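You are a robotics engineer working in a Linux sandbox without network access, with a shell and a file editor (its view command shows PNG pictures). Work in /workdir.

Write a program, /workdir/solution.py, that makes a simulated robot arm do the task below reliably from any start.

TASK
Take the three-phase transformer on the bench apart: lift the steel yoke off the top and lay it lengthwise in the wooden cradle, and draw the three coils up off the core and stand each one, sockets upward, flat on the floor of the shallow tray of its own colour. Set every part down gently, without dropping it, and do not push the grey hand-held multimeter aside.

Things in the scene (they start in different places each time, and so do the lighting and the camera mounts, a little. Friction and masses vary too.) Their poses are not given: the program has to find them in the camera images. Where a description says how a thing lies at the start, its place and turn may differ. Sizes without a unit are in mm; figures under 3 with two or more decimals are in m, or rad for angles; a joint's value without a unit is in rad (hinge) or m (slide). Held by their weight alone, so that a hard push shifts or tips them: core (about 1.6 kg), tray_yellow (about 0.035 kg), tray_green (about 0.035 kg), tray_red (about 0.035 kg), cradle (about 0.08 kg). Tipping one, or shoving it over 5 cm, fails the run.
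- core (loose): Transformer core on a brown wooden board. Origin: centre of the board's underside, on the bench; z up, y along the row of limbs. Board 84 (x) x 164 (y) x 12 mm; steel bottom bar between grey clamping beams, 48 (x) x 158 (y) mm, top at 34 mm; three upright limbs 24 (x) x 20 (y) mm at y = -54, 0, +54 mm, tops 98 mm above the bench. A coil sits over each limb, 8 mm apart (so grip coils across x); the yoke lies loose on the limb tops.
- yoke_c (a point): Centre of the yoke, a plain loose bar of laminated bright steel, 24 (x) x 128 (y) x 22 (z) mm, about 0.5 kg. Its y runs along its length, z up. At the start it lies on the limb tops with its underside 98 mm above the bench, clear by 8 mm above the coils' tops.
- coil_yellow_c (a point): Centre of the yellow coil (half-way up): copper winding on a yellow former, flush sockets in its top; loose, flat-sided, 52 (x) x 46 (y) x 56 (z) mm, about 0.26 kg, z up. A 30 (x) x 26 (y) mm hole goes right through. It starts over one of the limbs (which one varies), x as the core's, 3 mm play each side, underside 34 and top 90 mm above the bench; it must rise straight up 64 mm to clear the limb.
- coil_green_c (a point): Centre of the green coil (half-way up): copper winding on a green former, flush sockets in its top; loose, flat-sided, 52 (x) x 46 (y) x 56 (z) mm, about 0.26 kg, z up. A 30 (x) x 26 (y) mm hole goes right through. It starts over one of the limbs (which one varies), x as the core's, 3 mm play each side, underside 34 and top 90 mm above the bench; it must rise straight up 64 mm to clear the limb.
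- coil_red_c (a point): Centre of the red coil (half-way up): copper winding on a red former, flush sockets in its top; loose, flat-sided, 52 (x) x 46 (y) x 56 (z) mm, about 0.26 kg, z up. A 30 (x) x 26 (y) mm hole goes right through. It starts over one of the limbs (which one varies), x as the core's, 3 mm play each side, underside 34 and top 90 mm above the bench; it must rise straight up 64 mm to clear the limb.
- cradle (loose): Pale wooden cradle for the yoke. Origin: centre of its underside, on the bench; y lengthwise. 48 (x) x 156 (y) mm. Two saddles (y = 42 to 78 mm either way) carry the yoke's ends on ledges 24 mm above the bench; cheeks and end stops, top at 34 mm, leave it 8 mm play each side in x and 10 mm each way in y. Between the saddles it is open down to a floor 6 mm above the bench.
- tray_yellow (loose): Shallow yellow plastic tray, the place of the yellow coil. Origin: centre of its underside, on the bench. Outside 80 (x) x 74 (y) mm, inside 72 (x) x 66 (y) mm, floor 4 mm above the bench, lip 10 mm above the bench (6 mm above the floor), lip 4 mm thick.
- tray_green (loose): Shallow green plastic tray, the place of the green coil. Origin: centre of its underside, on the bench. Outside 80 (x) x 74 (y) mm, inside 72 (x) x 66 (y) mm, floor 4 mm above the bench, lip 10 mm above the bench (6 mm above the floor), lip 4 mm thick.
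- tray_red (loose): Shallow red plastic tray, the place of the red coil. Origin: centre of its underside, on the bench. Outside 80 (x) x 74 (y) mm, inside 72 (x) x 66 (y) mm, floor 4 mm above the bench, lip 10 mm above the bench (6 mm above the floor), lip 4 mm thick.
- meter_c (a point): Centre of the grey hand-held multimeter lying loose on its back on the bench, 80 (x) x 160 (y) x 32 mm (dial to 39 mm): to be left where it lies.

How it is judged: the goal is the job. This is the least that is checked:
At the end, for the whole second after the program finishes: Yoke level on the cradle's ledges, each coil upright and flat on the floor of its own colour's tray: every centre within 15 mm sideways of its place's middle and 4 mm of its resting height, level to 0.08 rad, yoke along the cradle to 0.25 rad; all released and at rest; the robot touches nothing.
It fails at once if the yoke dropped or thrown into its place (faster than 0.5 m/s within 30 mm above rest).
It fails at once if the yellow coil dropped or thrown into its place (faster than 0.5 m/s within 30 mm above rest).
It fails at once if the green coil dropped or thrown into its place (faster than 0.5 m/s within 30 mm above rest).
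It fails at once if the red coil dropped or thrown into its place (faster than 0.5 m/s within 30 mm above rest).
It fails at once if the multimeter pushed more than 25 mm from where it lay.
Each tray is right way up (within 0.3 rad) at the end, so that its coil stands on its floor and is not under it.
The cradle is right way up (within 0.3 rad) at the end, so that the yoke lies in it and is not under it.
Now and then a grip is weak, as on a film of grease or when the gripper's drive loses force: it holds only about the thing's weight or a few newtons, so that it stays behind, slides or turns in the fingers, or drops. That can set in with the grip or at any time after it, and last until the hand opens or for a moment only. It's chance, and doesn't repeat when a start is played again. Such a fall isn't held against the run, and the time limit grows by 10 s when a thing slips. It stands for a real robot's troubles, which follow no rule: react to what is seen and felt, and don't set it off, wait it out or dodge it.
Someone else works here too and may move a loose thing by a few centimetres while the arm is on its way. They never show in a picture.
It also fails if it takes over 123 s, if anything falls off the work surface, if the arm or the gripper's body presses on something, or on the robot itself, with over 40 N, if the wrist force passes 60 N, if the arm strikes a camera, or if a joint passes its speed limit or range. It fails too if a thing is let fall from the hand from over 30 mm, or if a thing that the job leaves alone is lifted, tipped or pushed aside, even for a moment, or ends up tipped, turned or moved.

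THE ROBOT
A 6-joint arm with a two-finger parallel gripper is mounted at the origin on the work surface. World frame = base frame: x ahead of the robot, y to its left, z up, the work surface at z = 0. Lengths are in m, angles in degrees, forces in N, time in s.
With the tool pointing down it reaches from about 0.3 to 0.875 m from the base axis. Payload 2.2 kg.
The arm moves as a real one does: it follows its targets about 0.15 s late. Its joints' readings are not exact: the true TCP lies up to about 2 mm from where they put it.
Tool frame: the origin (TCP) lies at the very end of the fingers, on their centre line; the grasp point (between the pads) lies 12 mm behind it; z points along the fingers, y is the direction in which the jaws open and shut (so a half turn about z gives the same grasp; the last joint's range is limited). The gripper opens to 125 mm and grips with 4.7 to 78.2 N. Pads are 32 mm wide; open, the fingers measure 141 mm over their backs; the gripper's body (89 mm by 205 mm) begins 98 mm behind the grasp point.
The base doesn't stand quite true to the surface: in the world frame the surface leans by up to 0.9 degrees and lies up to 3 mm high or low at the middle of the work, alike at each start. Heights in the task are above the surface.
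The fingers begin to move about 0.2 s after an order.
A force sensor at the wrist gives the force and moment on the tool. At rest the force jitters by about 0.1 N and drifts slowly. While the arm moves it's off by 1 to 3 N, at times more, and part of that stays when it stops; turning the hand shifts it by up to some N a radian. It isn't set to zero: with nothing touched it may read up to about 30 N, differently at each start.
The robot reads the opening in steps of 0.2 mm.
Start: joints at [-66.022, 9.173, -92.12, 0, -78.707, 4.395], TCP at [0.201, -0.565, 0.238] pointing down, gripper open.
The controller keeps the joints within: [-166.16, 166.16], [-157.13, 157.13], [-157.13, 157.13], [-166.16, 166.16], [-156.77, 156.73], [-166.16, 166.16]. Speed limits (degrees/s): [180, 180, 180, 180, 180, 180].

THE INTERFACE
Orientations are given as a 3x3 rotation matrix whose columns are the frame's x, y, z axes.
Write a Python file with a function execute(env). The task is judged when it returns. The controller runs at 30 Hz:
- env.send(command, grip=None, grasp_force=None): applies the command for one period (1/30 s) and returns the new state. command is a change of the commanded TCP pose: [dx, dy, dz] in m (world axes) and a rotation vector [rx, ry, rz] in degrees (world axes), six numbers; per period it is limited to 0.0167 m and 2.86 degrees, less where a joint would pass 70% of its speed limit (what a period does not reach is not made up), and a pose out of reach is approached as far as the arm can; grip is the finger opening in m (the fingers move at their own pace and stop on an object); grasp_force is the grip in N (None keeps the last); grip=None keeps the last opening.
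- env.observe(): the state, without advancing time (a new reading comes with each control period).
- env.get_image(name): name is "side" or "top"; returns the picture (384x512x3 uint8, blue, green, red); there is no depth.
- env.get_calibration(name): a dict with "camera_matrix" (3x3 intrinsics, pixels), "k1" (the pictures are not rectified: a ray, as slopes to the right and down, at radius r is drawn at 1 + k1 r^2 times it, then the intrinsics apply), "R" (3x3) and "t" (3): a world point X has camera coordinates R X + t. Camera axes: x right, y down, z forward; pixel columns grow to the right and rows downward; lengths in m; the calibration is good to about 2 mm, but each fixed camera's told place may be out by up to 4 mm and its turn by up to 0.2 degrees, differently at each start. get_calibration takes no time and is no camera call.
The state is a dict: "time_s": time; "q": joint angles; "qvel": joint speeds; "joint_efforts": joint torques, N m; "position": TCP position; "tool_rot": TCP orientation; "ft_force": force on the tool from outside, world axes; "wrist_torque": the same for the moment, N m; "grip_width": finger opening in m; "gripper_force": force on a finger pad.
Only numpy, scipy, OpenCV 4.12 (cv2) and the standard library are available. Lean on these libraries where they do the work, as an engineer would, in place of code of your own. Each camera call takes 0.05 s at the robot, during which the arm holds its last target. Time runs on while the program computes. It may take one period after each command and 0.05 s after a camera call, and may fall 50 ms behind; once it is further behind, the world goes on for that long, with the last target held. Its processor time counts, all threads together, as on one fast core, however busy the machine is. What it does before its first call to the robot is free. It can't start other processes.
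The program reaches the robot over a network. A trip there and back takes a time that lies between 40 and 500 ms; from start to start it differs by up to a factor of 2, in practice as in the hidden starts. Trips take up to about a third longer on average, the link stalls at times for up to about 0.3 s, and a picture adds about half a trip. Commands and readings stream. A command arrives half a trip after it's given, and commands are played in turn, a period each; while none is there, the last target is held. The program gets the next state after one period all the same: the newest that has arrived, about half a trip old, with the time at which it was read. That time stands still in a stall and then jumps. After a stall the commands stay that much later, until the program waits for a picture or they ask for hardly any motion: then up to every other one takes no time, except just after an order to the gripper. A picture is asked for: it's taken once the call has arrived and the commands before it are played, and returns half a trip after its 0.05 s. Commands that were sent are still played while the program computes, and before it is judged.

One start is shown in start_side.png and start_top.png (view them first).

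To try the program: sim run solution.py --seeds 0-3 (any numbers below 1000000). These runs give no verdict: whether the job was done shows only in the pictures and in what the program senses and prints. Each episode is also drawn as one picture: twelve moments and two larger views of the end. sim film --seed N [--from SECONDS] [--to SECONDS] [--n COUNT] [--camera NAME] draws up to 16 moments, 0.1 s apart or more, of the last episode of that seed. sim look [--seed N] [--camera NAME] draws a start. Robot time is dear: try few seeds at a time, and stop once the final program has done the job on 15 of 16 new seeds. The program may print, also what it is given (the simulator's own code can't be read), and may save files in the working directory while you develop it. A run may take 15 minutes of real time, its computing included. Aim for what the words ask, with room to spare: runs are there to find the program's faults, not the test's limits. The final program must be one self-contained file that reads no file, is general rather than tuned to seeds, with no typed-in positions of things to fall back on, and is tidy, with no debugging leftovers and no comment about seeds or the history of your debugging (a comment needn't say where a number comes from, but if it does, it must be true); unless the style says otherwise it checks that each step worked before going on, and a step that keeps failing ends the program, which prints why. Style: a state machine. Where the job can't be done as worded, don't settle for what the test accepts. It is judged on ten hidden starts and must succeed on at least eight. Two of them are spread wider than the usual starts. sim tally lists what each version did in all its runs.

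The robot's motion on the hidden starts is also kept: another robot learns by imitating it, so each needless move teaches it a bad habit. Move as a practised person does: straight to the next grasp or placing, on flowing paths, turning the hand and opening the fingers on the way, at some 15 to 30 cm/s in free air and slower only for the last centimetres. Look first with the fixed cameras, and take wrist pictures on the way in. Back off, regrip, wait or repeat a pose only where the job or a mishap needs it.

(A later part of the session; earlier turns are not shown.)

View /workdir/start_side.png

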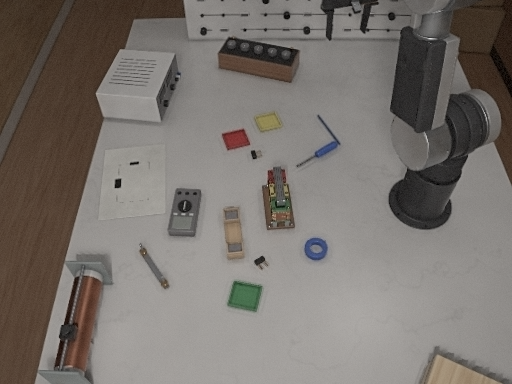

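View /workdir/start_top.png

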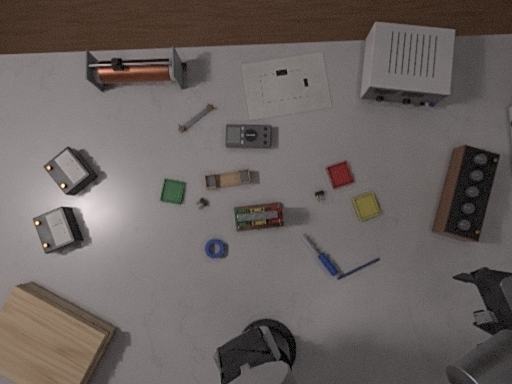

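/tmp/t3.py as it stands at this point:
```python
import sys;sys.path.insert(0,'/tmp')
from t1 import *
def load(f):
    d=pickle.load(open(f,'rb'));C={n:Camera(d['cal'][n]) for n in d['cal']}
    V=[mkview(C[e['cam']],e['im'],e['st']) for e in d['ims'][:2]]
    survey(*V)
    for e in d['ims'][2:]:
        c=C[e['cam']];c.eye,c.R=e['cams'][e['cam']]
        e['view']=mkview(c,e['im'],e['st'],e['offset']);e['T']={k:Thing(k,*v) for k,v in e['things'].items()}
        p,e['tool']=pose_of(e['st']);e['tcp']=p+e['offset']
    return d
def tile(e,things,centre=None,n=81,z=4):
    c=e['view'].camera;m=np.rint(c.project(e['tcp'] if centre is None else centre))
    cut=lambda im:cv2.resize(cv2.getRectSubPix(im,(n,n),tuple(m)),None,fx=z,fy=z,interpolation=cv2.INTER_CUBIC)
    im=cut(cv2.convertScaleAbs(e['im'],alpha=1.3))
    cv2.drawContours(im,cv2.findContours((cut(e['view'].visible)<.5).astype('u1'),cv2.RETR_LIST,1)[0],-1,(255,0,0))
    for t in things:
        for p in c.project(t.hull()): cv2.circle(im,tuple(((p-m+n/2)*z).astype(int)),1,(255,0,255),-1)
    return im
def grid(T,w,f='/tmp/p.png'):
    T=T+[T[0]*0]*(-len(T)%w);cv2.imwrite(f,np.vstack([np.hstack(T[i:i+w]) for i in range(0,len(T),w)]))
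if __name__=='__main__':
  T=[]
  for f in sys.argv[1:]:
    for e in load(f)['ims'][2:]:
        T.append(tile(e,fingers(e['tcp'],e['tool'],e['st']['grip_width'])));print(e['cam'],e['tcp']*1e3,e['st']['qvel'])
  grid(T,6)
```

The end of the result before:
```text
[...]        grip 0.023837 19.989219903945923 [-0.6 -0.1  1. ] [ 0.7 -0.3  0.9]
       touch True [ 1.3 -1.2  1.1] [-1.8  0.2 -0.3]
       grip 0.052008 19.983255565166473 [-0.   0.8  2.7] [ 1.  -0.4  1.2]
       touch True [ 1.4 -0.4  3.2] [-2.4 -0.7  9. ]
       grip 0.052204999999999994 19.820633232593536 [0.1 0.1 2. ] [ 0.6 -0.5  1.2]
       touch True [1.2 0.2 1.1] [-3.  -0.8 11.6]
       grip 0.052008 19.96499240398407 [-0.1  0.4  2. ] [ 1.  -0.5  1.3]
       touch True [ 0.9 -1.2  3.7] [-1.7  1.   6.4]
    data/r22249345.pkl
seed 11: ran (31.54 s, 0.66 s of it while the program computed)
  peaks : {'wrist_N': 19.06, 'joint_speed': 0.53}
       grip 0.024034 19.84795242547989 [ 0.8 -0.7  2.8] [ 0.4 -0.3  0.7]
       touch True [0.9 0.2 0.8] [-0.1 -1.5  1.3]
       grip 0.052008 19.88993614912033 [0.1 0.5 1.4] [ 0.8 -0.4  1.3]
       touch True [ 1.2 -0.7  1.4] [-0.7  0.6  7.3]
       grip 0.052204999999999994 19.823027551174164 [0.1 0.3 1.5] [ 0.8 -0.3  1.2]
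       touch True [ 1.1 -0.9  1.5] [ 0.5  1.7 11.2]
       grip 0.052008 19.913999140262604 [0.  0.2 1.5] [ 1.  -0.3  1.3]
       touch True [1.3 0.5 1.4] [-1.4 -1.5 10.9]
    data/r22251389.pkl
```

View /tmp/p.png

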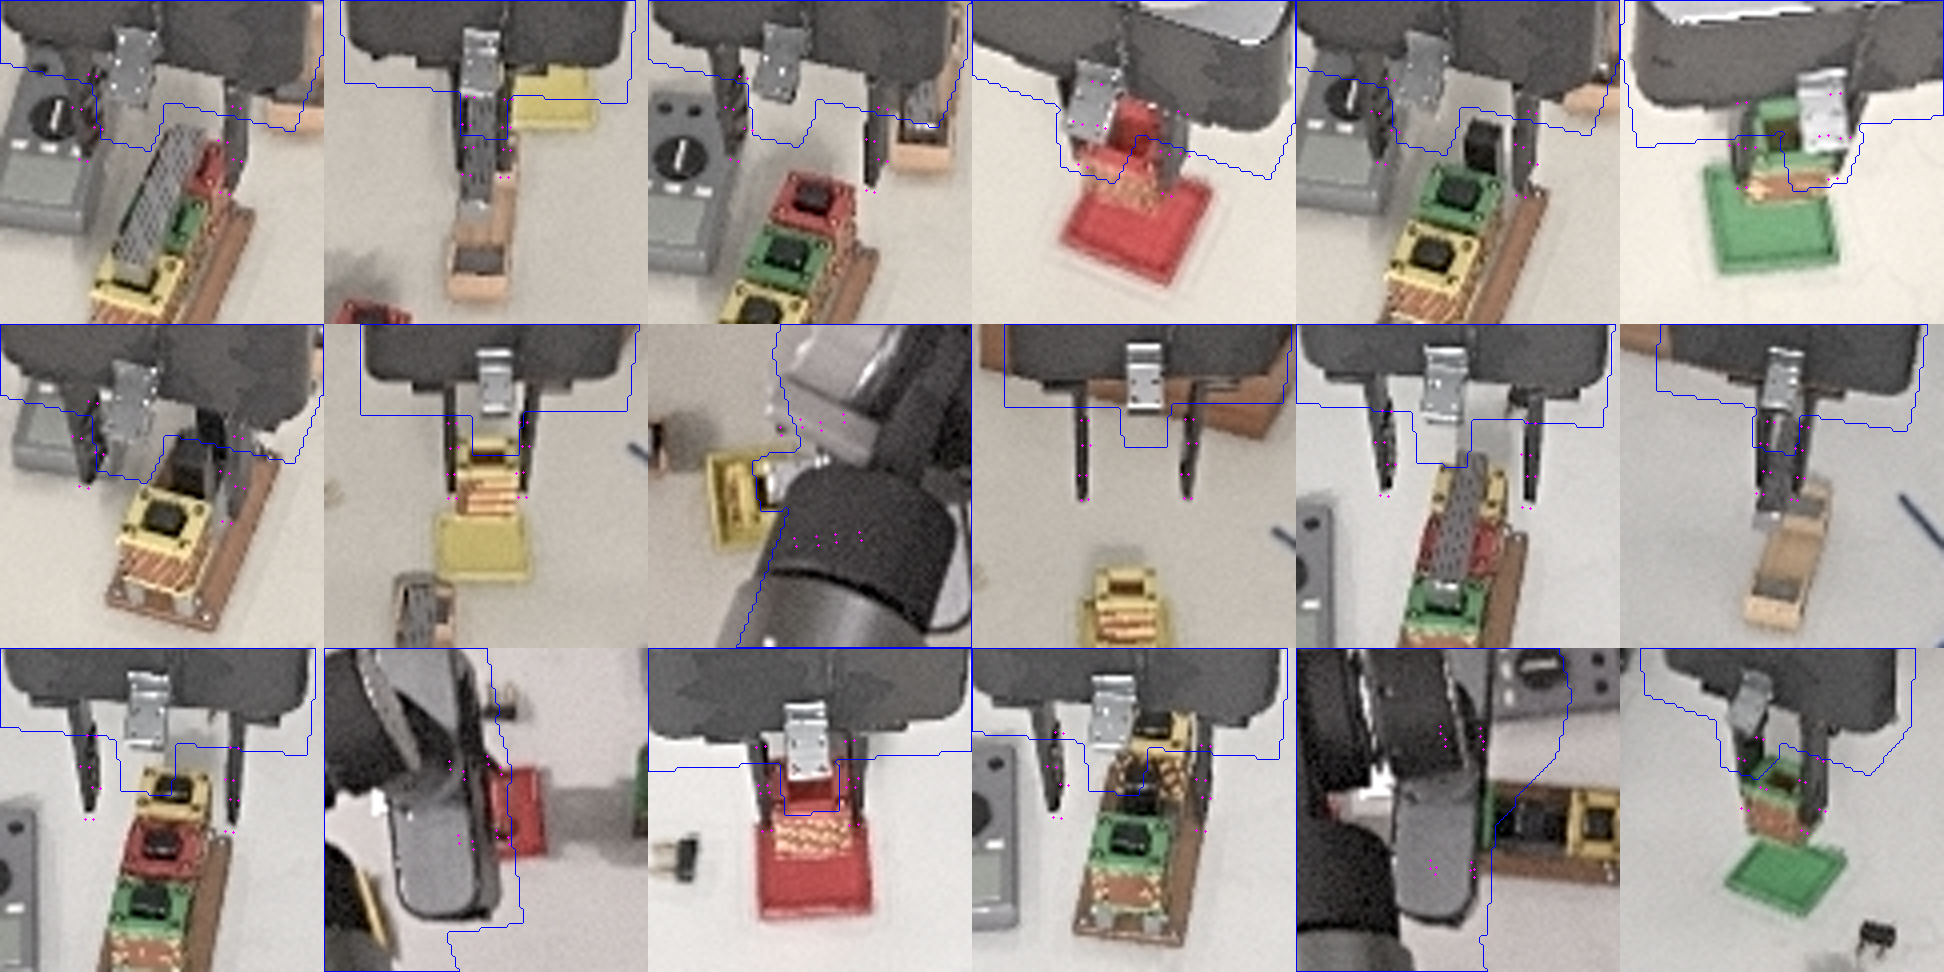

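```bash
cd /workdir; cat > /tmp/t5.py <<'E'
import sys;sys.path.insert(0,'/tmp')
from t3 import *
d=pickle.load(open('data/r22216159.pkl','rb'));L=d['log']
ev=[i for i in range(1,len(L)) if L[i][1]!=L[i-1][1] and L[i][1] and .07<L[i][1]<.08]
for i in ev[:2]:
    for c,g,f,s in L[i-30:i+14]: print(round(s['time_s'],2),c[:3]*1e3,pose_of(s)[0]*1e3,s['ft_force'],round(s['grip_width']*1e3,1),g)
    print()
for f in sorted(glob.glob('data/r*.pkl')):
    d=load(f);E=d['ims'][-2:];T=E[0]['T'];o=[]
    for n,pl in PLACE_OF.items():
        V=[e['view'].without([f.hull() for f in fingers(e['tcp'],e['tool'],e['st']['grip_width'])]) for e in E]
        if max(v.in_sight([T[n]]) for v in V)<.7: o.append(None);continue
        TT=dict(T)
        for k in (n,pl,n): TT[k],=fit(V,*split(TT,[k]))
        o.append(np.r_[TT[pl].local(TT[n].p)[:2]*1e3,np.degrees(turn_between(TT[pl].R,TT[n].R))[2]])
    h=[]
    for e in d['ims'][2:]:
        if e['cam']=='side' and e['st']['grip_width']<.06 and e['name']!='yoke':
            part=Thing(e['name'],e['tcp']+e['tool']@e['in_hand'][0],e['tool']@e['in_hand'][1])
            v=e['view'].without([f.hull() for f in fingers(e['tcp'],e['tool'],e['st']['grip_width'])])
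            f_,=fit([v],[part],split(e['T'],[e['name']])[1],np.array([np.r_[e['tool'][:,1]*.002,0,0,0],np.r_[EZ*.002,0,0,0],np.r_[0,0,0,e['tool'][:,1]*.07]]),rounds=6)
            h.append(np.r_[((f_.p-part.p)@e['tool'])[1:]*1e3,np.degrees(turn_between(part.R,f_.R))@e['tool'][:,1]])
    print(f,E[0]['offset'][:1]*1e3,*o,'held',*h)
E
python3 /tmp/t5.py
```

```text
12.93 [-0.   0.1 -4.8] [599.1 145.9 139.4] [ 0.4 -6.6 -1.8] 52.0 0.0
12.96 [-0.   0.  -3.8] [601.1 152.7 137.8] [ 1.1 -6.1 -1.6] 52.0 0.0
13.0 [-0.   0.  -2.7] [604.5 164.1 135. ] [ 2.9 -6.7 -2.9] 52.0 0.0
13.03 [-0.   0.  -1.6] [606.4 170.6 133.4] [ 3.7 -6.4 -1.8] 52.0 0.0
13.06 [-0.   0.  -0.7] [608.9 179.  131.1] [ 1.4 -8.  -1.8] 52.0 0.0
13.1 [-0.   0.  -0.1] [612.1 188.9 127.9] [ 2.9 -6.3 -0.5] 52.0 0.0
13.51 [-0.   0.  -0.8] [619.4 213.   79.6] [ 1.6 -7.2 -3.8] 52.0 0.0
13.55 [-0.   0.  -1.6] [620.3 213.3  79.7] [ 1.9 -7.5 -3.4] 52.0 0.0
13.58 [-0.   0.  -2.6] [621.  213.4  80. ] [ 2.6 -7.5 -2.9] 52.0 0.0
13.62 [-0.   0.  -3.5] [621.4 213.6  80.2] [ 2.5 -7.2 -2.5] 52.0 0.0
13.64 [-0.   0.  -3.8] [621.6 213.7  80.1] [ 2.1 -7.2 -2.6] 52.0 0.0
13.68 [-0.   0.  -3.9] [621.7 213.8  79.6] [ 1.7 -7.6 -2.2] 52.0 0.0
13.72 [-0.   0.  -3.9] [622.  214.   78.7] [ 1.5 -7.4 -2.3] 52.0 0.0
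13.75 [-0.   0.  -3.9] [622.4 214.1  77. ] [ 2.6 -7.6 -1.6] 52.0 0.0
13.78 [-0.   0.  -3.9] [622.6 214.1  74.5] [ 2.6 -7.3 -1.3] 52.0 0.0
13.82 [-0.   0.  -3.9] [622.4 214.   71.1] [ 2.7 -7.4 -1.1] 52.0 0.0
13.85 [-0.   0.  -3.9] [621.9 213.8  67.2] [ 2.3 -6.8 -2.9] 52.0 0.0
13.88 [-0.   0.  -3.7] [621.4 213.6  64. ] [ 1.3 -6.5 -3.5] 52.0 0.0
13.91 [-0.   0.  -3.1] [620.8 213.3  59.6] [ 2.  -7.2 -3.5] 52.0 0.0
13.94 [-0.   0.  -2.1] [620.3 213.1  55.3] [ 1.6 -7.1 -3.3] 52.0 0.0
13.98 [-0.   0.  -1.1] [620.  212.9  50.1] [ 1.7 -7.  -3.8] 52.0 0.0
14.02 [-0.   0.  -0.3] [620.  212.9  46.2] [ 1.7 -7.6 -3.8] 52.0 0.0
14.04 [-0.   0.  -0.5] [620.  212.9  43.4] [ 1.4 -8.2 -4. ] 52.0 0.0
14.08 [-0.   0.  -0.5] [619.8 212.8  39.2] [ 1.9 -7.  -3.5] 52.0 0.0
14.11 [-0.   0.  -0.5] [619.6 212.7  37.1] [ 2.3 -7.2 -4.4] 52.0 0.0
14.15 [-0.   0.  -0.5] [619.2 212.5  34.3] [ 1.5 -7.3 -3.5] 52.0 0.0
14.18 [-0.   0.  -0.5] [619.4 212.5  33.9] [-1.  -9.4 -0.5] 52.0 0.0
14.22 [-0.   0.  -0.5] [620.9 213.3  33.8] [ 2.5 -5.3  0.5] 52.0 0.0
14.25 [-0.   0.  -0.5] [621.2 213.4  33.8] [ 0.6 -7.1  7.2] 52.0 0.0
14.28 [ 0. -0.  5.] [621.2 213.4  33.7] [ 0.1 -7.4  7.5] 52.0 0.0
14.31 [0. 0. 0.] [621.3 213.4  33.7] [-1.1 -7.9  9.3] 52.0 0.07600799999999999
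14.35 [0. 0. 0.] [621.5 213.5  33.7] [-0.5 -8.1 12.7] 52.0 0.07600799999999999
14.38 [0. 0. 0.] [621.5 213.5  33.7] [-1.1 -8.  13.2] 52.0 0.07600799999999999
14.42 [0. 0. 0.] [621.5 213.5  33.7] [-0.7 -8.1 12.1] 52.0 0.07600799999999999
14.45 [0. 0. 0.] [621.5 213.5  33.7] [-0.4 -8.2  9.2] 52.0 0.07600799999999999
14.47 [0. 0. 0.] [621.5 213.5  33.7] [-0.1 -8.4  7.6] 52.0 0.07600799999999999
14.51 [0. 0. 0.] [621.5 213.5  33.8] [ 0.3 -8.5  5.7] 52.0 0.07600799999999999
14.55 [0. 0. 0.] [621.5 213.4  33.8] [ 0.8 -8.4  4.3] 52.0 0.07600799999999999
14.58 [0. 0. 0.] [622.  214.   33.6] [ 3.9 -5.9 -0.3] 55.2 0.07600799999999999
14.62 [ 0.  -0.   1.1] [621.6 213.9  33.4] [ 1.6 -7.  -0.1] 61.3 0.07600799999999999
14.65 [ 0.  -0.   1.5] [621.3 213.7  33.3] [ 1.3 -7.6 -0.2] 68.2 0.07600799999999999
14.68 [ 0.  -0.   2.6] [621.3 213.7  33.3] [ 1.  -7.2  0.1] 71.5 0.07600799999999999
14.72 [ 0.  -0.   3.8] [621.7 213.8  33.6] [ 2.7 -7.2  0.4] 74.1 0.07600799999999999
14.74 [ 0.  -0.   4.9] [621.6 213.7  33.7] [ 2.2 -7.1  0.1] 74.9 0.07600799999999999

20.32 [-0.   0.  -1.6] [ 327.3 -352.4   80.6] [ 1.6 -8.7 -2.3] 52.0 0.0
20.36 [-0.   0.  -2.6] [ 327.8 -352.8   80.5] [ 2.  -8.3 -2.2] 52.0 0.0
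20.39 [-0.   0.  -3.5] [ 328.1 -353.    80.4] [ 2.2 -8.2 -1.9] 52.0 0.0
20.42 [-0.   0.  -3.8] [ 328.3 -353.3   80.3] [ 1.9 -8.  -1.4] 52.0 0.0
20.45 [-0.   0.  -3.9] [ 328.6 -353.5   79.7] [ 1.7 -9.  -1.1] 52.0 0.0
20.49 [-0.   0.  -3.9] [ 328.9 -353.8   78.3] [ 1.9 -8.7 -0.4] 52.0 0.0
20.52 [-0.   0.  -3.9] [ 328.9 -353.8   76.9] [ 1.9 -8.9 -0.7] 52.0 0.0
20.55 [-0.   0.  -3.9] [ 329.  -353.8   74.5] [ 1.9 -8.8 -1.2] 52.0 0.0
20.59 [-0.   0.  -3.9] [ 328.8 -353.5   70.5] [ 2.5 -9.4 -1.4] 52.0 0.0
20.62 [-0.   0.  -3.9] [ 328.4 -353.2   66.7] [ 1.9 -9.8 -2.1] 52.0 0.0
20.66 [-0.   0.  -3.7] [ 328.1 -352.8   62.7] [ 2.2 -8.9 -2.1] 52.0 0.0
20.69 [-0.   0.  -3.1] [ 327.7 -352.4   58.6] [ 1.8 -8.9 -2.1] 52.0 0.0
20.73 [-0.   0.  -2.1] [ 327.6 -352.1   54.5] [ 1.4 -8.  -2. ] 52.0 0.0
20.75 [-0.   0.  -1.1] [ 327.5 -352.    51.5] [ 2.3 -8.2 -2. ] 52.0 0.0
20.79 [-0.   0.  -0.3] [ 327.4 -351.9   46.6] [ 3.1 -8.3 -1.8] 52.0 0.0
20.82 [-0.   0.  -0.5] [ 327.4 -351.8   43.8] [ 2.7 -8.5 -1.5] 52.0 0.0
20.86 [-0.   0.  -0.5] [ 327.2 -351.6   39.5] [ 2.6 -8.  -2.4] 52.0 0.0
20.89 [-0.   0.  -0.5] [ 326.9 -351.2   36.8] [ 1.7 -7.6 -3.1] 52.0 0.0
20.93 [-0.   0.  -0.5] [ 326.6 -351.    34.7] [ 1.4 -8.4 -2.9] 52.0 0.0
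20.95 [-0.   0.  -0.5] [ 326.6 -351.    33.7] [ 1.8 -8.4 -2.6] 52.0 0.0
20.99 [-0.   0.  -0.5] [ 327.  -351.3   32.6] [ 1.9 -8.3 -2.5] 52.0 0.0
21.02 [-0.   0.  -0.5] [ 327.4 -351.6   32.3] [ 2.2 -8.1 -2.3] 52.0 0.0
21.06 [-0.   0.  -0.5] [ 327.9 -352.1   31.9] [ 2.5 -9.  -2. ] 52.0 0.0
21.09 [-0.   0.  -0.5] [ 328.3 -352.4   31.5] [ 2.2 -8.7 -2.1] 52.0 0.0
21.12 [-0.   0.  -0.5] [ 328.4 -352.5   31.1] [ 2.4 -8.5 -1.8] 52.0 0.0
21.16 [-0.   0.  -0.5] [ 328.5 -352.5   30.6] [ 2.2 -8.6 -1.7] 52.0 0.0
21.19 [-0.   0.  -0.5] [ 328.4 -352.4   30. ] [ 2.  -8.5 -1.8] 52.0 0.0
21.23 [-0.   0.  -0.5] [ 328.3 -352.4   29.7] [ 1.1 -7.4  1.1] 52.0 0.0
21.25 [-0.   0.  -0.5] [ 328.7 -352.8   29.7] [ 4.8 -8.5  8.2] 52.0 0.0
21.28 [ 0.  -0.   4.6] [ 328.7 -352.8   29.6] [ 2.3 -6.8 12.8] 52.0 0.0
21.32 [0. 0. 0.] [ 328.7 -352.8   29.6] [ 1.1 -5.8 13.9] 52.0 0.07600799999999999
21.36 [0. 0. 0.] [ 328.7 -352.8   29.6] [ 0.8 -4.9 19. ] 52.0 0.07600799999999999
21.39 [0. 0. 0.] [ 328.8 -352.8   29.6] [ 0.7 -4.7 20.1] 52.0 0.07600799999999999
21.43 [0. 0. 0.] [ 328.8 -352.8   29.6] [ 0.8 -5.2 17.6] 52.0 0.07600799999999999
21.45 [0. 0. 0.] [ 328.7 -352.8   29.6] [ 0.8 -5.7 14.9] 52.0 0.07600799999999999
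21.48 [0. 0. 0.] [ 328.7 -352.8   29.6] [ 1.  -6.4 10.6] 52.0 0.07600799999999999
21.52 [0. 0. 0.] [ 328.7 -352.8   29.7] [ 1.2 -7.2  7.5] 52.0 0.07600799999999999
21.56 [0. 0. 0.] [ 328.7 -352.8   29.7] [ 1.5 -7.7  5.5] 52.0 0.07600799999999999
21.59 [0. 0. 0.] [ 329.  -353.    29.4] [ 3.4 -9.9 -0.4] 55.2 0.07600799999999999
21.62 [ 0.  -0.   1.1] [ 328.6 -352.5   29.3] [ 1.7 -7.5 -0.4] 61.3 0.07600799999999999
21.66 [ 0.  -0.   1.5] [ 328.5 -352.5   29.2] [ 1.9 -8.5 -0.2] 68.4 0.07600799999999999
21.69 [ 0.  -0.   2.5] [ 328.5 -352.5   29.3] [ 2.  -8.4  0.5] 72.1 0.07600799999999999
21.73 [ 0.  -0.   3.8] [ 328.6 -352.6   29.4] [ 2.7 -9.2  0.2] 74.1 0.07600799999999999
21.76 [ 0.  -0.   4.9] [ 328.3 -352.4   29.6] [ 2.5 -9.  -0.2] 75.1 0.07600799999999999

data/r22143733.pkl [-0.3] [4.2 1.7 0.8] [ 2.1 -0.1  0.2] [ 2.4 -2.1 -0.5] [-2.9 -0.9  2.6] held [-0.9 -7.  -0.8] [ -0.9 -10.5   0.7] [-0.5 -4.7  2.5]
data/r22144394.pkl [0.6] [-3.4  3.6  0.6] [ 1.  -0.7 -0. ] [-2.3 -0.6  0.4] [ 1.9 -0.  -1.1] held [ 2.8 -0.2  3.2] [ 0.5 -5.7  5.6] [-0.3 -6.9 -0.2]
data/r22145826.pkl [-0.9] [ 1.2 -0.6  0.5] [ 3.2  2.5 -2.8] [ 1.7 -2.   3. ] [ 1.3 -1.6 -2.7] held [-1.  -6.   3.7] [ 1.3 -2.8  3. ] [  4.6 -13.6   2.6]
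data/r22146996.pkl [4.4] [5.  1.5 1.4] [ 2.1 -1.3  1. ] [-3.3 -0.5 -1.7] [ 2.3 -1.1  0.7] held [ 0.7 -6.7  5.2] [ 3.8 -7.9 -2.1] [ 0.6 -8.3  0.7]
data/r22214566.pkl [-1.3] [ 1.3 -2.9 -0.2] [ 0.6  1.6 -1.7] [-1.3 -1.8  4.4] [ 1.2  0.2 -0.4] held [ 0.  -5.   2.7] [ 1.  -5.3  5.7] [ 2.7 -4.7  1.1]
data/r22215334.pkl [1.4] [-1.1 -0.4  0.4] [-1.7  2.2  0.1] [ 0.1 -2.   0.2] [-1.5 -0.1 -1.5] held [ 4.3 -2.3  0.8] [ 3.7 -5.7  3.2] [  1.6 -12.1   2.1]
data/r22216159.pkl [-0.1] [ 3.6 -0.1  0.9] [-0.8  1.3  5. ] [ 0.4 -0.4  2.7] [-1.6 -0.1  2.7] held [ 2.  -0.1  2.7] [ 0.8 -7.4  4.3] [ 0.5 -9.9  1.8]
data/r22219084.pkl [-0.5] [1.9 0.8 0.1] [1.9 1.4 3.3] [-2.7 -0.9  1.4] [2.2 0.  2.5] held [ 1.3 -4.8  1.1] [ 1.5 -3.2 -7.4] [ 2.1 -1.8 -0.7]
data/r22248239.pkl [1.7] [-1.7 -2.5  1.1] [4.8 0.6 1.9] [ 2.5 -1.5  1.2] [ 2.  -0.2  2.6] held [ 0.3 -4.   2.6] [-0.1 -4.1  2.4] [ 1.  -9.   1.4]
data/r22249345.pkl [0.6] [0.4 2.9 0.9] [ 1.1  0.2 -0.9] [-1.1  1.   1.7] [ 0.8 -0.4  0. ] held [ 2.6 -4.3  3.1] [ 2.  -4.7  3.6] [ 3.7 -2.6  4.1]
data/r22250811.pkl [-1.] [ 2.5 -1.2  0.8] [-3.1 -2.   0.9] [ 1.9  0.2 -1.3] [-0.8 -1.8  4.1] held [ 1.2 -3.3 -0.4] [ 2.7 -4.1  3.9] [-0.5 -8.3  1.6]
data/r22251389.pkl [-0.5] [ 0.1  0.7 -0.4] [-0.  -1.2 -2.1] [-1.3 -1.1 -2.5] [ 3.   0.3 -1.4] held [ 1.7 -6.6  4.4] [ 0.9 -5.9  1.2] [ 1.5 -7.9  4.7]
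```

```bash
cd /workdir; cat > /tmp/t6.py <<'E'
import sys;sys.path.insert(0,'/tmp')
from t3 import *
d=pickle.load(open('data/r22216159.pkl','rb'));L=d['log']
ev=[i for i in range(1,len(L)) if L[i][1]!=L[i-1][1] and L[i][1]==0]
for i in ev[1:3]:
    for c,g,f,s in L[i+6:i+52]: print(round(s['time_s'],2),c[:3]*1e3,pose_of(s)[0]*1e3,s['ft_force'],s['wrist_torque']*10,round(s['grip_width']*1e3,1),round(s['gripper_force'],1))
    print()
E
python3 /tmp/t6.py
cat > /tmp/t7.py <<'E'
import sys;sys.path.insert(0,'/tmp')
from t3 import *
D=[load(f) for f in sorted(glob.glob('data/r*.pkl'))]
for d in D:
    L=d['log'];E=d['ims'][-2:];T=E[0]['T']
    rel=[pose_of(L[i+3][3]) for i in range(1,len(L)) if L[i][1]!=L[i-1][1] and L[i-1][1]==0]
    V=[e['view'].without([f.hull() for f in fingers(e['tcp'],e['tool'],e['st']['grip_width'])]) for e in E]
    d['truth']=[]
    for p,R in rel:
        n=min(PLACE_OF,key=lambda n:np.linalg.norm(T[n].p-p));g,=fit(V,*split(T,[n]),rounds=6)
        d['truth'].append((g.p-p)@R[:,1]/R[0,1]*1e3)
    for e in d['ims'][2:]:
        s0=[l[3] for l in L if l[3]['time_s']<e['st']['time_s']-.04][-1];dt=e['st']['time_s']-s0['time_s']
        e['back']=(pose_of(s0)[0]-pose_of(e['st'])[0],dt)
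def run(lagt,w0,w1,th,gap,verbose=False):
    sh=Shape()
    for z0,z1,w in((0,10,w0),(10,56,w1)): sh.box('finger',(0,0,-(z0+z1)/2),(w,th,z1-z0))
    SHAPES['finger']=sh.finish();A=[]
    for d in D:
        a=[];b=[];z=[]
        for e in d['ims'][2:-2]:
            if e['cam']!='side':continue
            tcp=e['tcp']+e['back'][0]*(lagt/e['back'][1])**1.5;R=e['tool']
            g=fingers(tcp,R,e['st']['grip_width']+(gap-3)*2*MM);held=e['st']['grip_width']<.06
            if held: g=[Thing(e['name'],tcp+R@e['in_hand'][0]*(1),R@e['in_hand'][1])]+g
            oth=[t for t in e['T'].values() if not(held and t.name==e['name'])]
            if held and e['name']=='yoke':
                c=track([e['view'].without([x.hull() for x in g])],*split({t.name:t for t in oth},['cradle']))
                oth=[t for t in oth if t.name!='cradle']+(c or [])
            f=fit([e['view']],g,oth,np.array([np.r_[EX*.002,0,0,0],np.r_[EZ*.002,0,0,0]]),rounds=6)
            m=(f[0].p-g[0].p+e['offset'])*1e3;(b if held else a).append(m[0]);z.append(m[2])
        t=np.mean(d['truth'][1:])
        if verbose: print(np.array(d['truth']),'open',np.array(a)-t,'held',np.array(b)-t,'z',np.array(z))
        A.append(np.r_[a,b,z]-np.r_[[t]*8,[0]*8])
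    A=np.array(A);print(lagt,w0,w1,th,gap,'mean',A.mean(0),'std',A.std(0))
run(.05,20,32,7,3.5,True)
run(0,20,32,7,3.5);run(.08,20,32,7,3.5);run(.05,20,30,8,4);run(.05,26,32,7,3.5)
E
python3 /tmp/t7.py
```

```text
10.8 [0. 0. 0.] [556.3  -0.6  59.2] [ 1.5 -9.   0.2] [-1.9 -0.5  0.1] 95.0 0.0
10.82 [0. 0. 0.] [556.6  -0.6  59.3] [ 2.2 -8.9  0.8] [-1.8 -0.5  0.1] 95.0 0.0
10.87 [0. 0. 0.] [556.8  -0.5  59.3] [ 2.  -8.9  0.7] [-1.9 -0.4  0.1] 90.4 0.0
10.9 [0. 0. 0.] [556.8  -0.5  59.2] [ 2.  -8.7  0.5] [-2.  -0.4  0.2] 83.9 0.0
10.93 [0. 0. 0.] [556.8  -0.5  59.1] [ 2.  -8.7  0.1] [-1.9 -0.1  0.2] 78.0 0.0
10.97 [0. 0. 0.] [556.7  -0.5  59.1] [ 1.9 -8.8  0.2] [-2.  -0.   0.1] 67.4 0.0
11.0 [0. 0. 0.] [556.9  -0.5  59.2] [ 2.3 -8.5  0.2] [-2.  -0.2  0.1] 58.3 0.0
11.03 [0. 0. 0.] [557.4  -0.5  59.4] [ 3.1 -8.6 -1.3] [-1.7 -0.3  0.5] 52.0 19.9
11.07 [0. 0. 0.] [557.2  -0.4  59.3] [ 1.5 -8.8 -1.1] [-1.9  0.5  0.2] 52.0 20.0
11.1 [0. 0. 0.] [557.2  -0.4  59.3] [ 1.9 -8.9 -0.4] [-2.7 -0.5  0.1] 52.0 20.0
11.13 [0. 0. 0.] [557.2  -0.4  59.3] [ 1.8 -8.3  1.4] [-0.3 -0.1  0.1] 52.0 20.0
11.16 [ 0.  -0.   1.4] [557.2  -0.4  59.3] [ 2.  -8.4  1.2] [-0.6 -0.7  0. ] 52.0 20.0
11.2 [ 0.  -0.   1.6] [557.2  -0.4  59.3] [ 1.6 -8.6  3.1] [-1.4 -1.   0.2] 52.0 20.0
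11.22 [ 0.  -0.   2.4] [557.2  -0.4  59.3] [ 1.7 -8.4  3. ] [-0.5 -0.9  0.2] 52.0 20.0
11.27 [ 0.  -0.   3.6] [557.2  -0.4  59.3] [ 1.8 -8.4  2.6] [-0.7 -1.   0.2] 52.0 20.0
11.3 [ 0.  -0.   4.6] [557.2  -0.4  59.3] [ 1.7 -8.5  2.5] [-1.3 -1.   0.1] 52.0 20.0
11.33 [ 0.  -0.   5.1] [557.2  -0.4  59.3] [ 3.2 -8.6 -0. ] [-1.1 -3.3  0.4] 52.0 20.0
11.36 [ 0.  -0.   5.2] [556.7  -0.5  59.4] [ 4.2 -8.7 -2.8] [-2.  -4.   0.1] 52.0 20.0
11.37 [ 0.  -0.   5.2] [556.3  -0.5  59.4] [ 3.7 -8.4 -4. ] [-1.9 -3.3  0.2] 52.0 20.0
11.37 [ 0.  -0.   5.2] [556.3  -0.5  59.4] [ 3.7 -8.4 -4. ] [-1.9 -3.3  0.2] 52.0 20.0
11.37 [ 0.  -0.   5.2] [556.3  -0.5  59.4] [ 3.7 -8.4 -4. ] [-1.9 -3.3  0.2] 52.0 20.0
11.37 [ 0.  -0.   5.2] [556.3  -0.5  59.4] [ 3.7 -8.4 -4. ] [-1.9 -3.3  0.2] 52.0 20.0
11.37 [ 0.  -0.   5.2] [556.3  -0.5  59.4] [ 3.7 -8.4 -4. ] [-1.9 -3.3  0.2] 52.0 20.0
11.37 [ 0.  -0.   5.2] [556.3  -0.5  59.4] [ 3.7 -8.4 -4. ] [-1.9 -3.3  0.2] 52.0 20.0
11.37 [ 0.  -0.   5.2] [556.3  -0.5  59.4] [ 3.7 -8.4 -4. ] [-1.9 -3.3  0.2] 52.0 20.0
11.62 [ 0.  -0.   5.2] [557.9  -0.3  81.5] [ 3.3 -9.5 -0.3] [-2.6 -2.5  0. ] 52.0 20.0
11.67 [ 0.  -0.   5.2] [557.5  -0.2  82.2] [ 2.3 -8.8 -1.7] [-1.9 -1.1  0.1] 52.0 20.0
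11.7 [ 0.  -0.   5.2] [556.6  -0.1  82. ] [ 2.  -8.3 -2.4] [-1.4 -0.5  0.1] 52.0 20.0
11.72 [ 0.  -0.   5.2] [555.7  -0.2  81.8] [ 2.1 -9.  -3.8] [-1.4 -0.9  0. ] 52.0 20.0
11.77 [0.  0.  5.2] [553.9  -0.5  82.3] [  1.6 -10.   -6.3] [-2.2 -0.3  0.1] 52.0 20.0
11.79 [0.1 0.3 5.2] [552.9  -0.6  83.6] [ 0.5 -9.8 -6.8] [-2.5  1.1  0.3] 52.0 20.0
11.82 [0.3 0.8 5.2] [552.5  -0.6  86.7] [  1.6 -10.7  -6.8] [-3.7 -0.1  0.5] 52.0 20.0
11.87 [0.5 1.5 4.9] [553.2  -0.3  92.6] [ 0.2 -8.5 -4.5] [-1.4  0.9  0.1] 52.0 20.0
11.9 [0.8 2.6 4.3] [554.5  -0.1  98.2] [ 1.1 -7.2 -2.9] [-1.9 -0.4  0.2] 52.0 20.0
11.93 [1.1 3.7 3.2] [555.5  -0.1 102.6] [ 3.2 -8.9 -2.5] [-1.6 -0.5  0.1] 52.0 20.0
11.93 [1.4 4.6 1.6] [555.5  -0.1 102.6] [ 3.2 -8.9 -2.5] [-1.6 -0.5  0.1] 52.0 20.0
11.93 [1.5 5.  0.1] [555.5  -0.1 102.6] [ 3.2 -8.9 -2.5] [-1.6 -0.5  0.1] 52.0 20.0
12.03 [ 1.6  5.4 -0.8] [557.1   0.2 120.8] [ 1.7 -7.9 -3.3] [-1.6 -0.6  0.2] 52.0 20.0
12.07 [ 1.8  6.1 -1.3] [557.    0.3 126. ] [ 2.1 -8.7 -3.4] [-1.8 -0.4  0.2] 52.0 20.0
12.1 [ 2.1  7.1 -1.6] [556.8   0.3 131.1] [ 1.9 -8.5 -3.3] [-1.9 -0.2  0.1] 52.0 20.0
12.13 [ 2.4  8.1 -1.8] [556.6   0.2 136.1] [ 1.7 -8.3 -2.3] [-2.1 -0.1  0.2] 52.0 20.0
12.17 [ 2.6  8.8 -2. ] [556.6   0.2 141.2] [ 1.7 -8.4 -3.4] [-2.   0.1  0.1] 52.0 20.0
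12.19 [ 2.7  9.1 -2.1] [556.6   0.2 145.1] [ 2.  -8.3 -2.3] [-2.   0.2  0.2] 52.0 20.0
12.23 [ 2.7  9.2 -2.1] [556.8   0.4 151.4] [ 1.8 -9.2 -2.4] [-3.3  0.4  0.2] 52.0 20.0
12.26 [ 2.7  9.2 -2.1] [557.3   0.9 155.1] [  1.4 -10.4  -2.2] [-4.2  0.4  0.1] 52.0 20.0
12.29 [ 2.7  9.2 -2.1] [558.1   2.4 159.7] [  1.5 -10.9  -2.4] [-4.4  0.7  0. ] 52.0 20.0

17.33 [0. 0. 0.] [525.2 -45.1  59.2] [ 2.  -9.   0.2] [-1.9 -0.4  0.1] 95.0 0.0
17.38 [0. 0. 0.] [525.7 -45.1  59.3] [ 2.  -9.1  0.6] [-2.  -0.5  0.2] 94.6 0.0
17.41 [0. 0. 0.] [525.9 -45.1  59.3] [ 1.9 -9.   0.5] [-1.9 -0.4  0.2] 90.4 0.0
17.44 [0. 0. 0.] [525.9 -45.1  59.3] [ 1.9 -9.1  0.2] [-1.8 -0.4  0.2] 83.9 0.0
17.48 [0. 0. 0.] [525.9 -45.1  59.2] [ 1.6 -9.3  0.1] [-1.9 -0.2  0.1] 75.8 0.0
17.51 [0. 0. 0.] [525.9 -45.1  59.2] [ 1.7 -8.9  0.1] [-1.9 -0.   0.2] 67.4 0.0
17.54 [0. 0. 0.] [526.  -45.1  59.2] [ 2.  -9.   0.3] [-1.9 -0.4  0.2] 58.3 0.0
17.57 [0. 0. 0.] [525.8 -45.   59.2] [ 1.9 -9.2  2.2] [-0.9  1.7 -0.4] 52.0 19.9
17.61 [0. 0. 0.] [525.9 -45.1  59.2] [ 2.  -8.5  1.5] [-1.4  0.2  0.3] 52.0 20.0
17.63 [0. 0. 0.] [525.9 -45.1  59.2] [ 1.8 -8.5  1.7] [-0.2  0.6  0.1] 52.0 20.0
17.68 [0. 0. 0.] [525.9 -45.1  59.2] [ 2.  -9.2  1.6] [-1.9  0.2  0.1] 52.0 20.0
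17.7 [ 0.  -0.   1.4] [525.9 -45.1  59.3] [ 2.  -8.8  1.8] [-1.5  0.1  0.1] 52.0 20.0
17.74 [ 0.  -0.   1.6] [525.9 -45.1  59.3] [ 2.  -8.6  2.2] [-0.5  0.3  0.2] 52.0 20.0
17.77 [ 0.  -0.   2.5] [525.9 -45.1  59.3] [ 2.  -8.7  2.6] [-1.   0.3  0. ] 52.0 20.0
17.81 [ 0.  -0.   3.7] [525.9 -45.1  59.2] [ 1.9 -8.8  2.7] [-0.9  0.4  0.1] 52.0 20.0
17.83 [ 0.  -0.   4.7] [525.9 -45.1  59.3] [ 2.  -8.6  2.6] [-0.5  0.4  0.1] 52.0 20.0
17.87 [ 0.  -0.   5.2] [525.9 -45.1  59.3] [ 2.5 -8.7  0.9] [-1.3 -0.5  0.1] 52.0 20.0
17.91 [ 0.  -0.   5.3] [525.1 -45.   59.4] [ 3.9 -8.2 -2.9] [-1.8 -2.7  0. ] 52.0 20.0
17.94 [ 0.  -0.   5.3] [523.1 -45.   60.1] [ 2.8 -8.4 -3.7] [-2.  -0.4  0.1] 52.0 20.0
17.97 [ 0.  -0.   5.3] [521.5 -45.   61.3] [  1.5 -10.   -4. ] [-0.2 -0.3  0.1] 52.0 20.0
18.0 [ 0.  -0.   5.3] [521.2 -44.7  64.2] [ 3.7 -9.6 -3.9] [-0.3 -3.3  0.4] 52.0 20.0
18.03 [ 0.  -0.   5.3] [521.4 -44.7  68.6] [ 2.6 -9.  -3. ] [-1.3  0.1  0.4] 52.0 20.0
18.07 [ 0.  -0.   5.3] [522.2 -44.9  75.4] [ 2.1 -9.2 -2.2] [-2.5  0.6  0.2] 52.0 20.0
18.1 [ 0.  -0.   5.3] [523.1 -44.9  79.7] [ 2.3 -8.5 -3.3] [-2.6 -0.2  0.3] 52.0 20.0
18.13 [ 0.  -0.   5.3] [524.3 -44.6  85.6] [ 1.5 -8.6 -3.4] [-1.4 -0.9  0.2] 52.0 20.0
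18.17 [ 0.  -0.   5.3] [525.1 -44.5  91.5] [ 2.6 -7.9 -2.2] [-1.4 -0.7  0.2] 52.0 20.0
18.21 [ 0.  -0.   5.3] [525.6 -44.6  98.6] [ 3.7 -9.5 -1.3] [-2.1 -0.5  0.2] 52.0 20.0
18.24 [ 0.  -0.   5.3] [525.8 -44.6 104.1] [ 2.9 -8.7 -1. ] [-2.1 -0.7  0.2] 52.0 20.0
18.27 [ 0.  -0.   5.3] [525.7 -44.5 109.4] [  1.5 -10.   -1.7] [-1.7 -0.3  0.2] 52.0 20.0
18.3 [-0.1 -0.2  5.3] [525.6 -44.5 113.3] [ 1.7 -9.8 -2.3] [-1.9 -0.3  0.2] 52.0 20.0
18.33 [-0.3 -0.5  5.3] [525.5 -44.6 118.6] [ 0.7 -9.  -2.6] [-2.  -0.   0.2] 52.0 20.0
18.38 [-0.7 -1.1  5.1] [525.4 -44.5 125.1] [ 1.3 -8.1 -2.4] [-1.9 -0.2  0. ] 52.0 20.0
18.41 [-1.2 -2.   4.7] [525.4 -44.5 130.4] [ 2.5 -8.  -1.4] [-1.9 -0.2  0.1] 52.0 20.0
18.44 [-1.8 -2.9  3.9] [525.4 -44.5 135.7] [ 2.  -9.  -1.4] [-1.8 -0.3  0.2] 52.0 20.0
18.48 [-2.4 -3.7  2.8] [525.3 -44.7 141. ] [ 1.  -8.4 -1.5] [-1.5 -0.4  0.1] 52.0 20.0
18.51 [-2.7 -4.2  1.6] [525.2 -45.  146.4] [ 2.7 -8.5 -0.5] [-1.1 -0.7  0.2] 52.0 20.0
18.54 [-2.8 -4.4  0.5] [524.8 -45.7 151.5] [ 2.4 -7.3 -1.1] [-0.8 -0.8  0.1] 52.0 20.0
18.57 [-3.  -4.7 -0.2] [524.1 -47.1 156.4] [ 2.4 -7.1 -2. ] [-0.4 -0.9  0.1] 52.0 20.0
18.61 [-3.4 -5.2 -0.7] [523.1 -49.2 160.8] [ 3.7 -7.7 -1.4] [-0.3 -1.2  0.1] 52.0 20.0
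18.63 [-3.8 -5.9 -1. ] [522.  -51.3 163.6] [ 3.7 -8.1 -0.9] [-0.6 -1.1  0.2] 52.0 20.0
18.67 [-4.4 -6.8 -1.1] [520.2 -54.6 166.8] [ 3.  -7.3 -2.2] [-0.6 -0.2  0.2] 52.0 20.0
18.71 [-4.8 -7.5 -1.3] [517.9 -59.6 169.6] [ 1.9 -7.9 -0.3] [-0.8 -1.   0.1] 52.0 20.0
18.73 [-5.2 -8.  -1.3] [516.4 -63.  170.7] [ 3.  -8.2 -0.3] [-1.1 -1.7  0.1] 52.0 20.0
18.77 [-5.3 -8.3 -1.4] [512.7 -69.1 171.2] [ 3.3 -8.2 -0.8] [-1.  -1.4  0.1] 52.0 20.0
18.8 [-5.4 -8.3 -1.4] [509.9 -73.  170.9] [ 4.2 -7.4 -0.4] [-0.6 -1.5  0.1] 52.0 20.0
18.83 [-5.4 -8.3 -1.4] [505.5 -78.9 170.1] [ 5.  -6.8  0.4] [-0.5 -1.3  0.2] 52.0 20.0

[ 0.8 -0.5  0.8  0.2] open [-1.3  0.9  0.9 -0.6] held [ 1.6 -0.2  0.7 -0.4] z [-1.9  1.8 -2.6  2.6  2.1  7.2  1.7  2.4]
[ 0.7 -0.4  0.4  0.3] open [-0.6 -0.4  0.9  0.3] held [-0.9 -1.3 -0.1  0.6] z [ 0.2  3.4  1.5 -2.7  2.6  1.2  3.5  3.3]
[-2.   0.1 -1.3 -4.3] open [ 0.1  0.4 -0.1  0.8] held [ 1.1  0.4 -0.2 -1.9] z [ 0.3  1.9  0.2  1.6 -1.3 -0.3  1.6  5.4]
[7.2 5.9 5.9 4.9] open [-0.1  0.8  0.3  0.6] held [-0.8 -0.8 -1.  -1.7] z [0.7 2.5 2.7 2.1 3.1 3.3 4.5 3.4]
[-2.4 -3.3 -2.1 -2.2] open [-0.5 -0.4  1.1  0.2] held [ 1.1 -0.   0.7 -0. ] z [-4.3  1.9 -1.5  0.1  2.7  0.2  0.8  1. ]
[-1.9 -1.2 -0.5  0.1] open [0.7 0.4 1.5 0.8] held [-1.8 -1.3 -0.2  0.9] z [-0.1  2.9  2.9  0.1  2.1  2.   3.2  9.6]
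[ 1.4 -0.8 -0.5 -0.9] open [-0.2  1.1  0.6  1. ] held [1.3 0.4 1.7 0.6] z [ 3.5  2.2  1.4 -4.7  1.1  3.   2.3  6.2]
[ 0.   0.4 -0.8 -0. ] open [ 0.1 -1.1 -1.   0.3] held [-0.  -0.3 -0.1 -1.2] z [-3.7  4.   2.1  1.1  4.8  3.2  4.4  0.1]
[-0.   2.4  5.9  2.8] open [-3.5 -1.5 -1.4 -2.2] held [-2.4 -2.4 -1.7 -2.4] z [-3.5 -3.5 -4.6 -0.  -1.3  0.2 -1.3  2.1]
[-2.2 -0.7 -1.1 -1.9] open [0.9 0.6 0.3 1.2] held [ 0.8  2.5  0.6 -0.5] z [ 1.2  6.3  2.   1.7  3.9  1.   1.3 -1.4]
[-0.8 -2.1 -1.4 -0.3] open [ 0.2 -0.1 -0.9  0.8] held [-0.1  0.5 -1.1 -0.1] z [-0.1  2.1  1.6  1.1  1.7  3.6  3.4  3.7]
[-1.7 -1.6  1.9 -1.3] open [-1.  -0.9 -0.5  6. ] held [ 1.5 -1.5 -1.5 -1.6] z [ 2.6 -4.2  1.3  1.4  3.5  4.9  6.7  4.8]
0.05 20 32 7 3.5 mean [-0.4 -0.   0.2  0.8  0.1 -0.3 -0.2 -0.6 -0.4  1.8  0.6  0.4  2.1  2.5  2.7  3.4] std [1.1 0.8 0.9 1.8 1.3 1.2 1.  1.  2.4 2.8 2.2 2.  1.8 2.1 2.  2.8]
0 20 32 7 3.5 mean [-0.7  0.1  0.9  1.   0.5 -0.4 -0.  -0.6  2.8  4.2  3.3  3.1  4.1  5.2  4.9  6. ] std [1.4 0.9 1.2 1.7 1.5 1.2 1.  1.2 2.3 2.3 2.6 1.9 2.6 2.  2.6 3.1]
0.08 20 32 7 3.5 mean [ 0.1 -0.2 -0.5  0.7 -0.3 -0.2 -0.4 -0.7 -3.2 -0.4 -1.8 -1.9  0.4 -0.1  0.5  0.9] std [1.1 0.9 1.  1.9 1.2 1.4 1.  1.  2.9 3.5 2.9 2.5 2.8 2.  2.2 2.9]
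0.05 20 30 8 4 mean [-0.2  0.   0.1  0.7 -0.  -0.3 -0.2 -0.6  0.4  1.8  1.4  0.4  3.   2.3  3.6  3.5] std [1.1 0.9 1.  1.8 1.2 1.2 1.  1.  2.4 3.  2.2 2.  2.4 2.  1.9 2.9]
0.05 26 32 7 3.5 mean [-0.4 -0.1  0.   0.6  0.1 -0.3 -0.2 -0.6  1.2  2.3  2.8  0.4  3.8  2.5  3.9  3.5] std [1.  0.7 0.8 1.4 1.2 1.2 1.  1.  2.1 2.4 2.3 1.9 2.6 2.  2.1 2.8]
```

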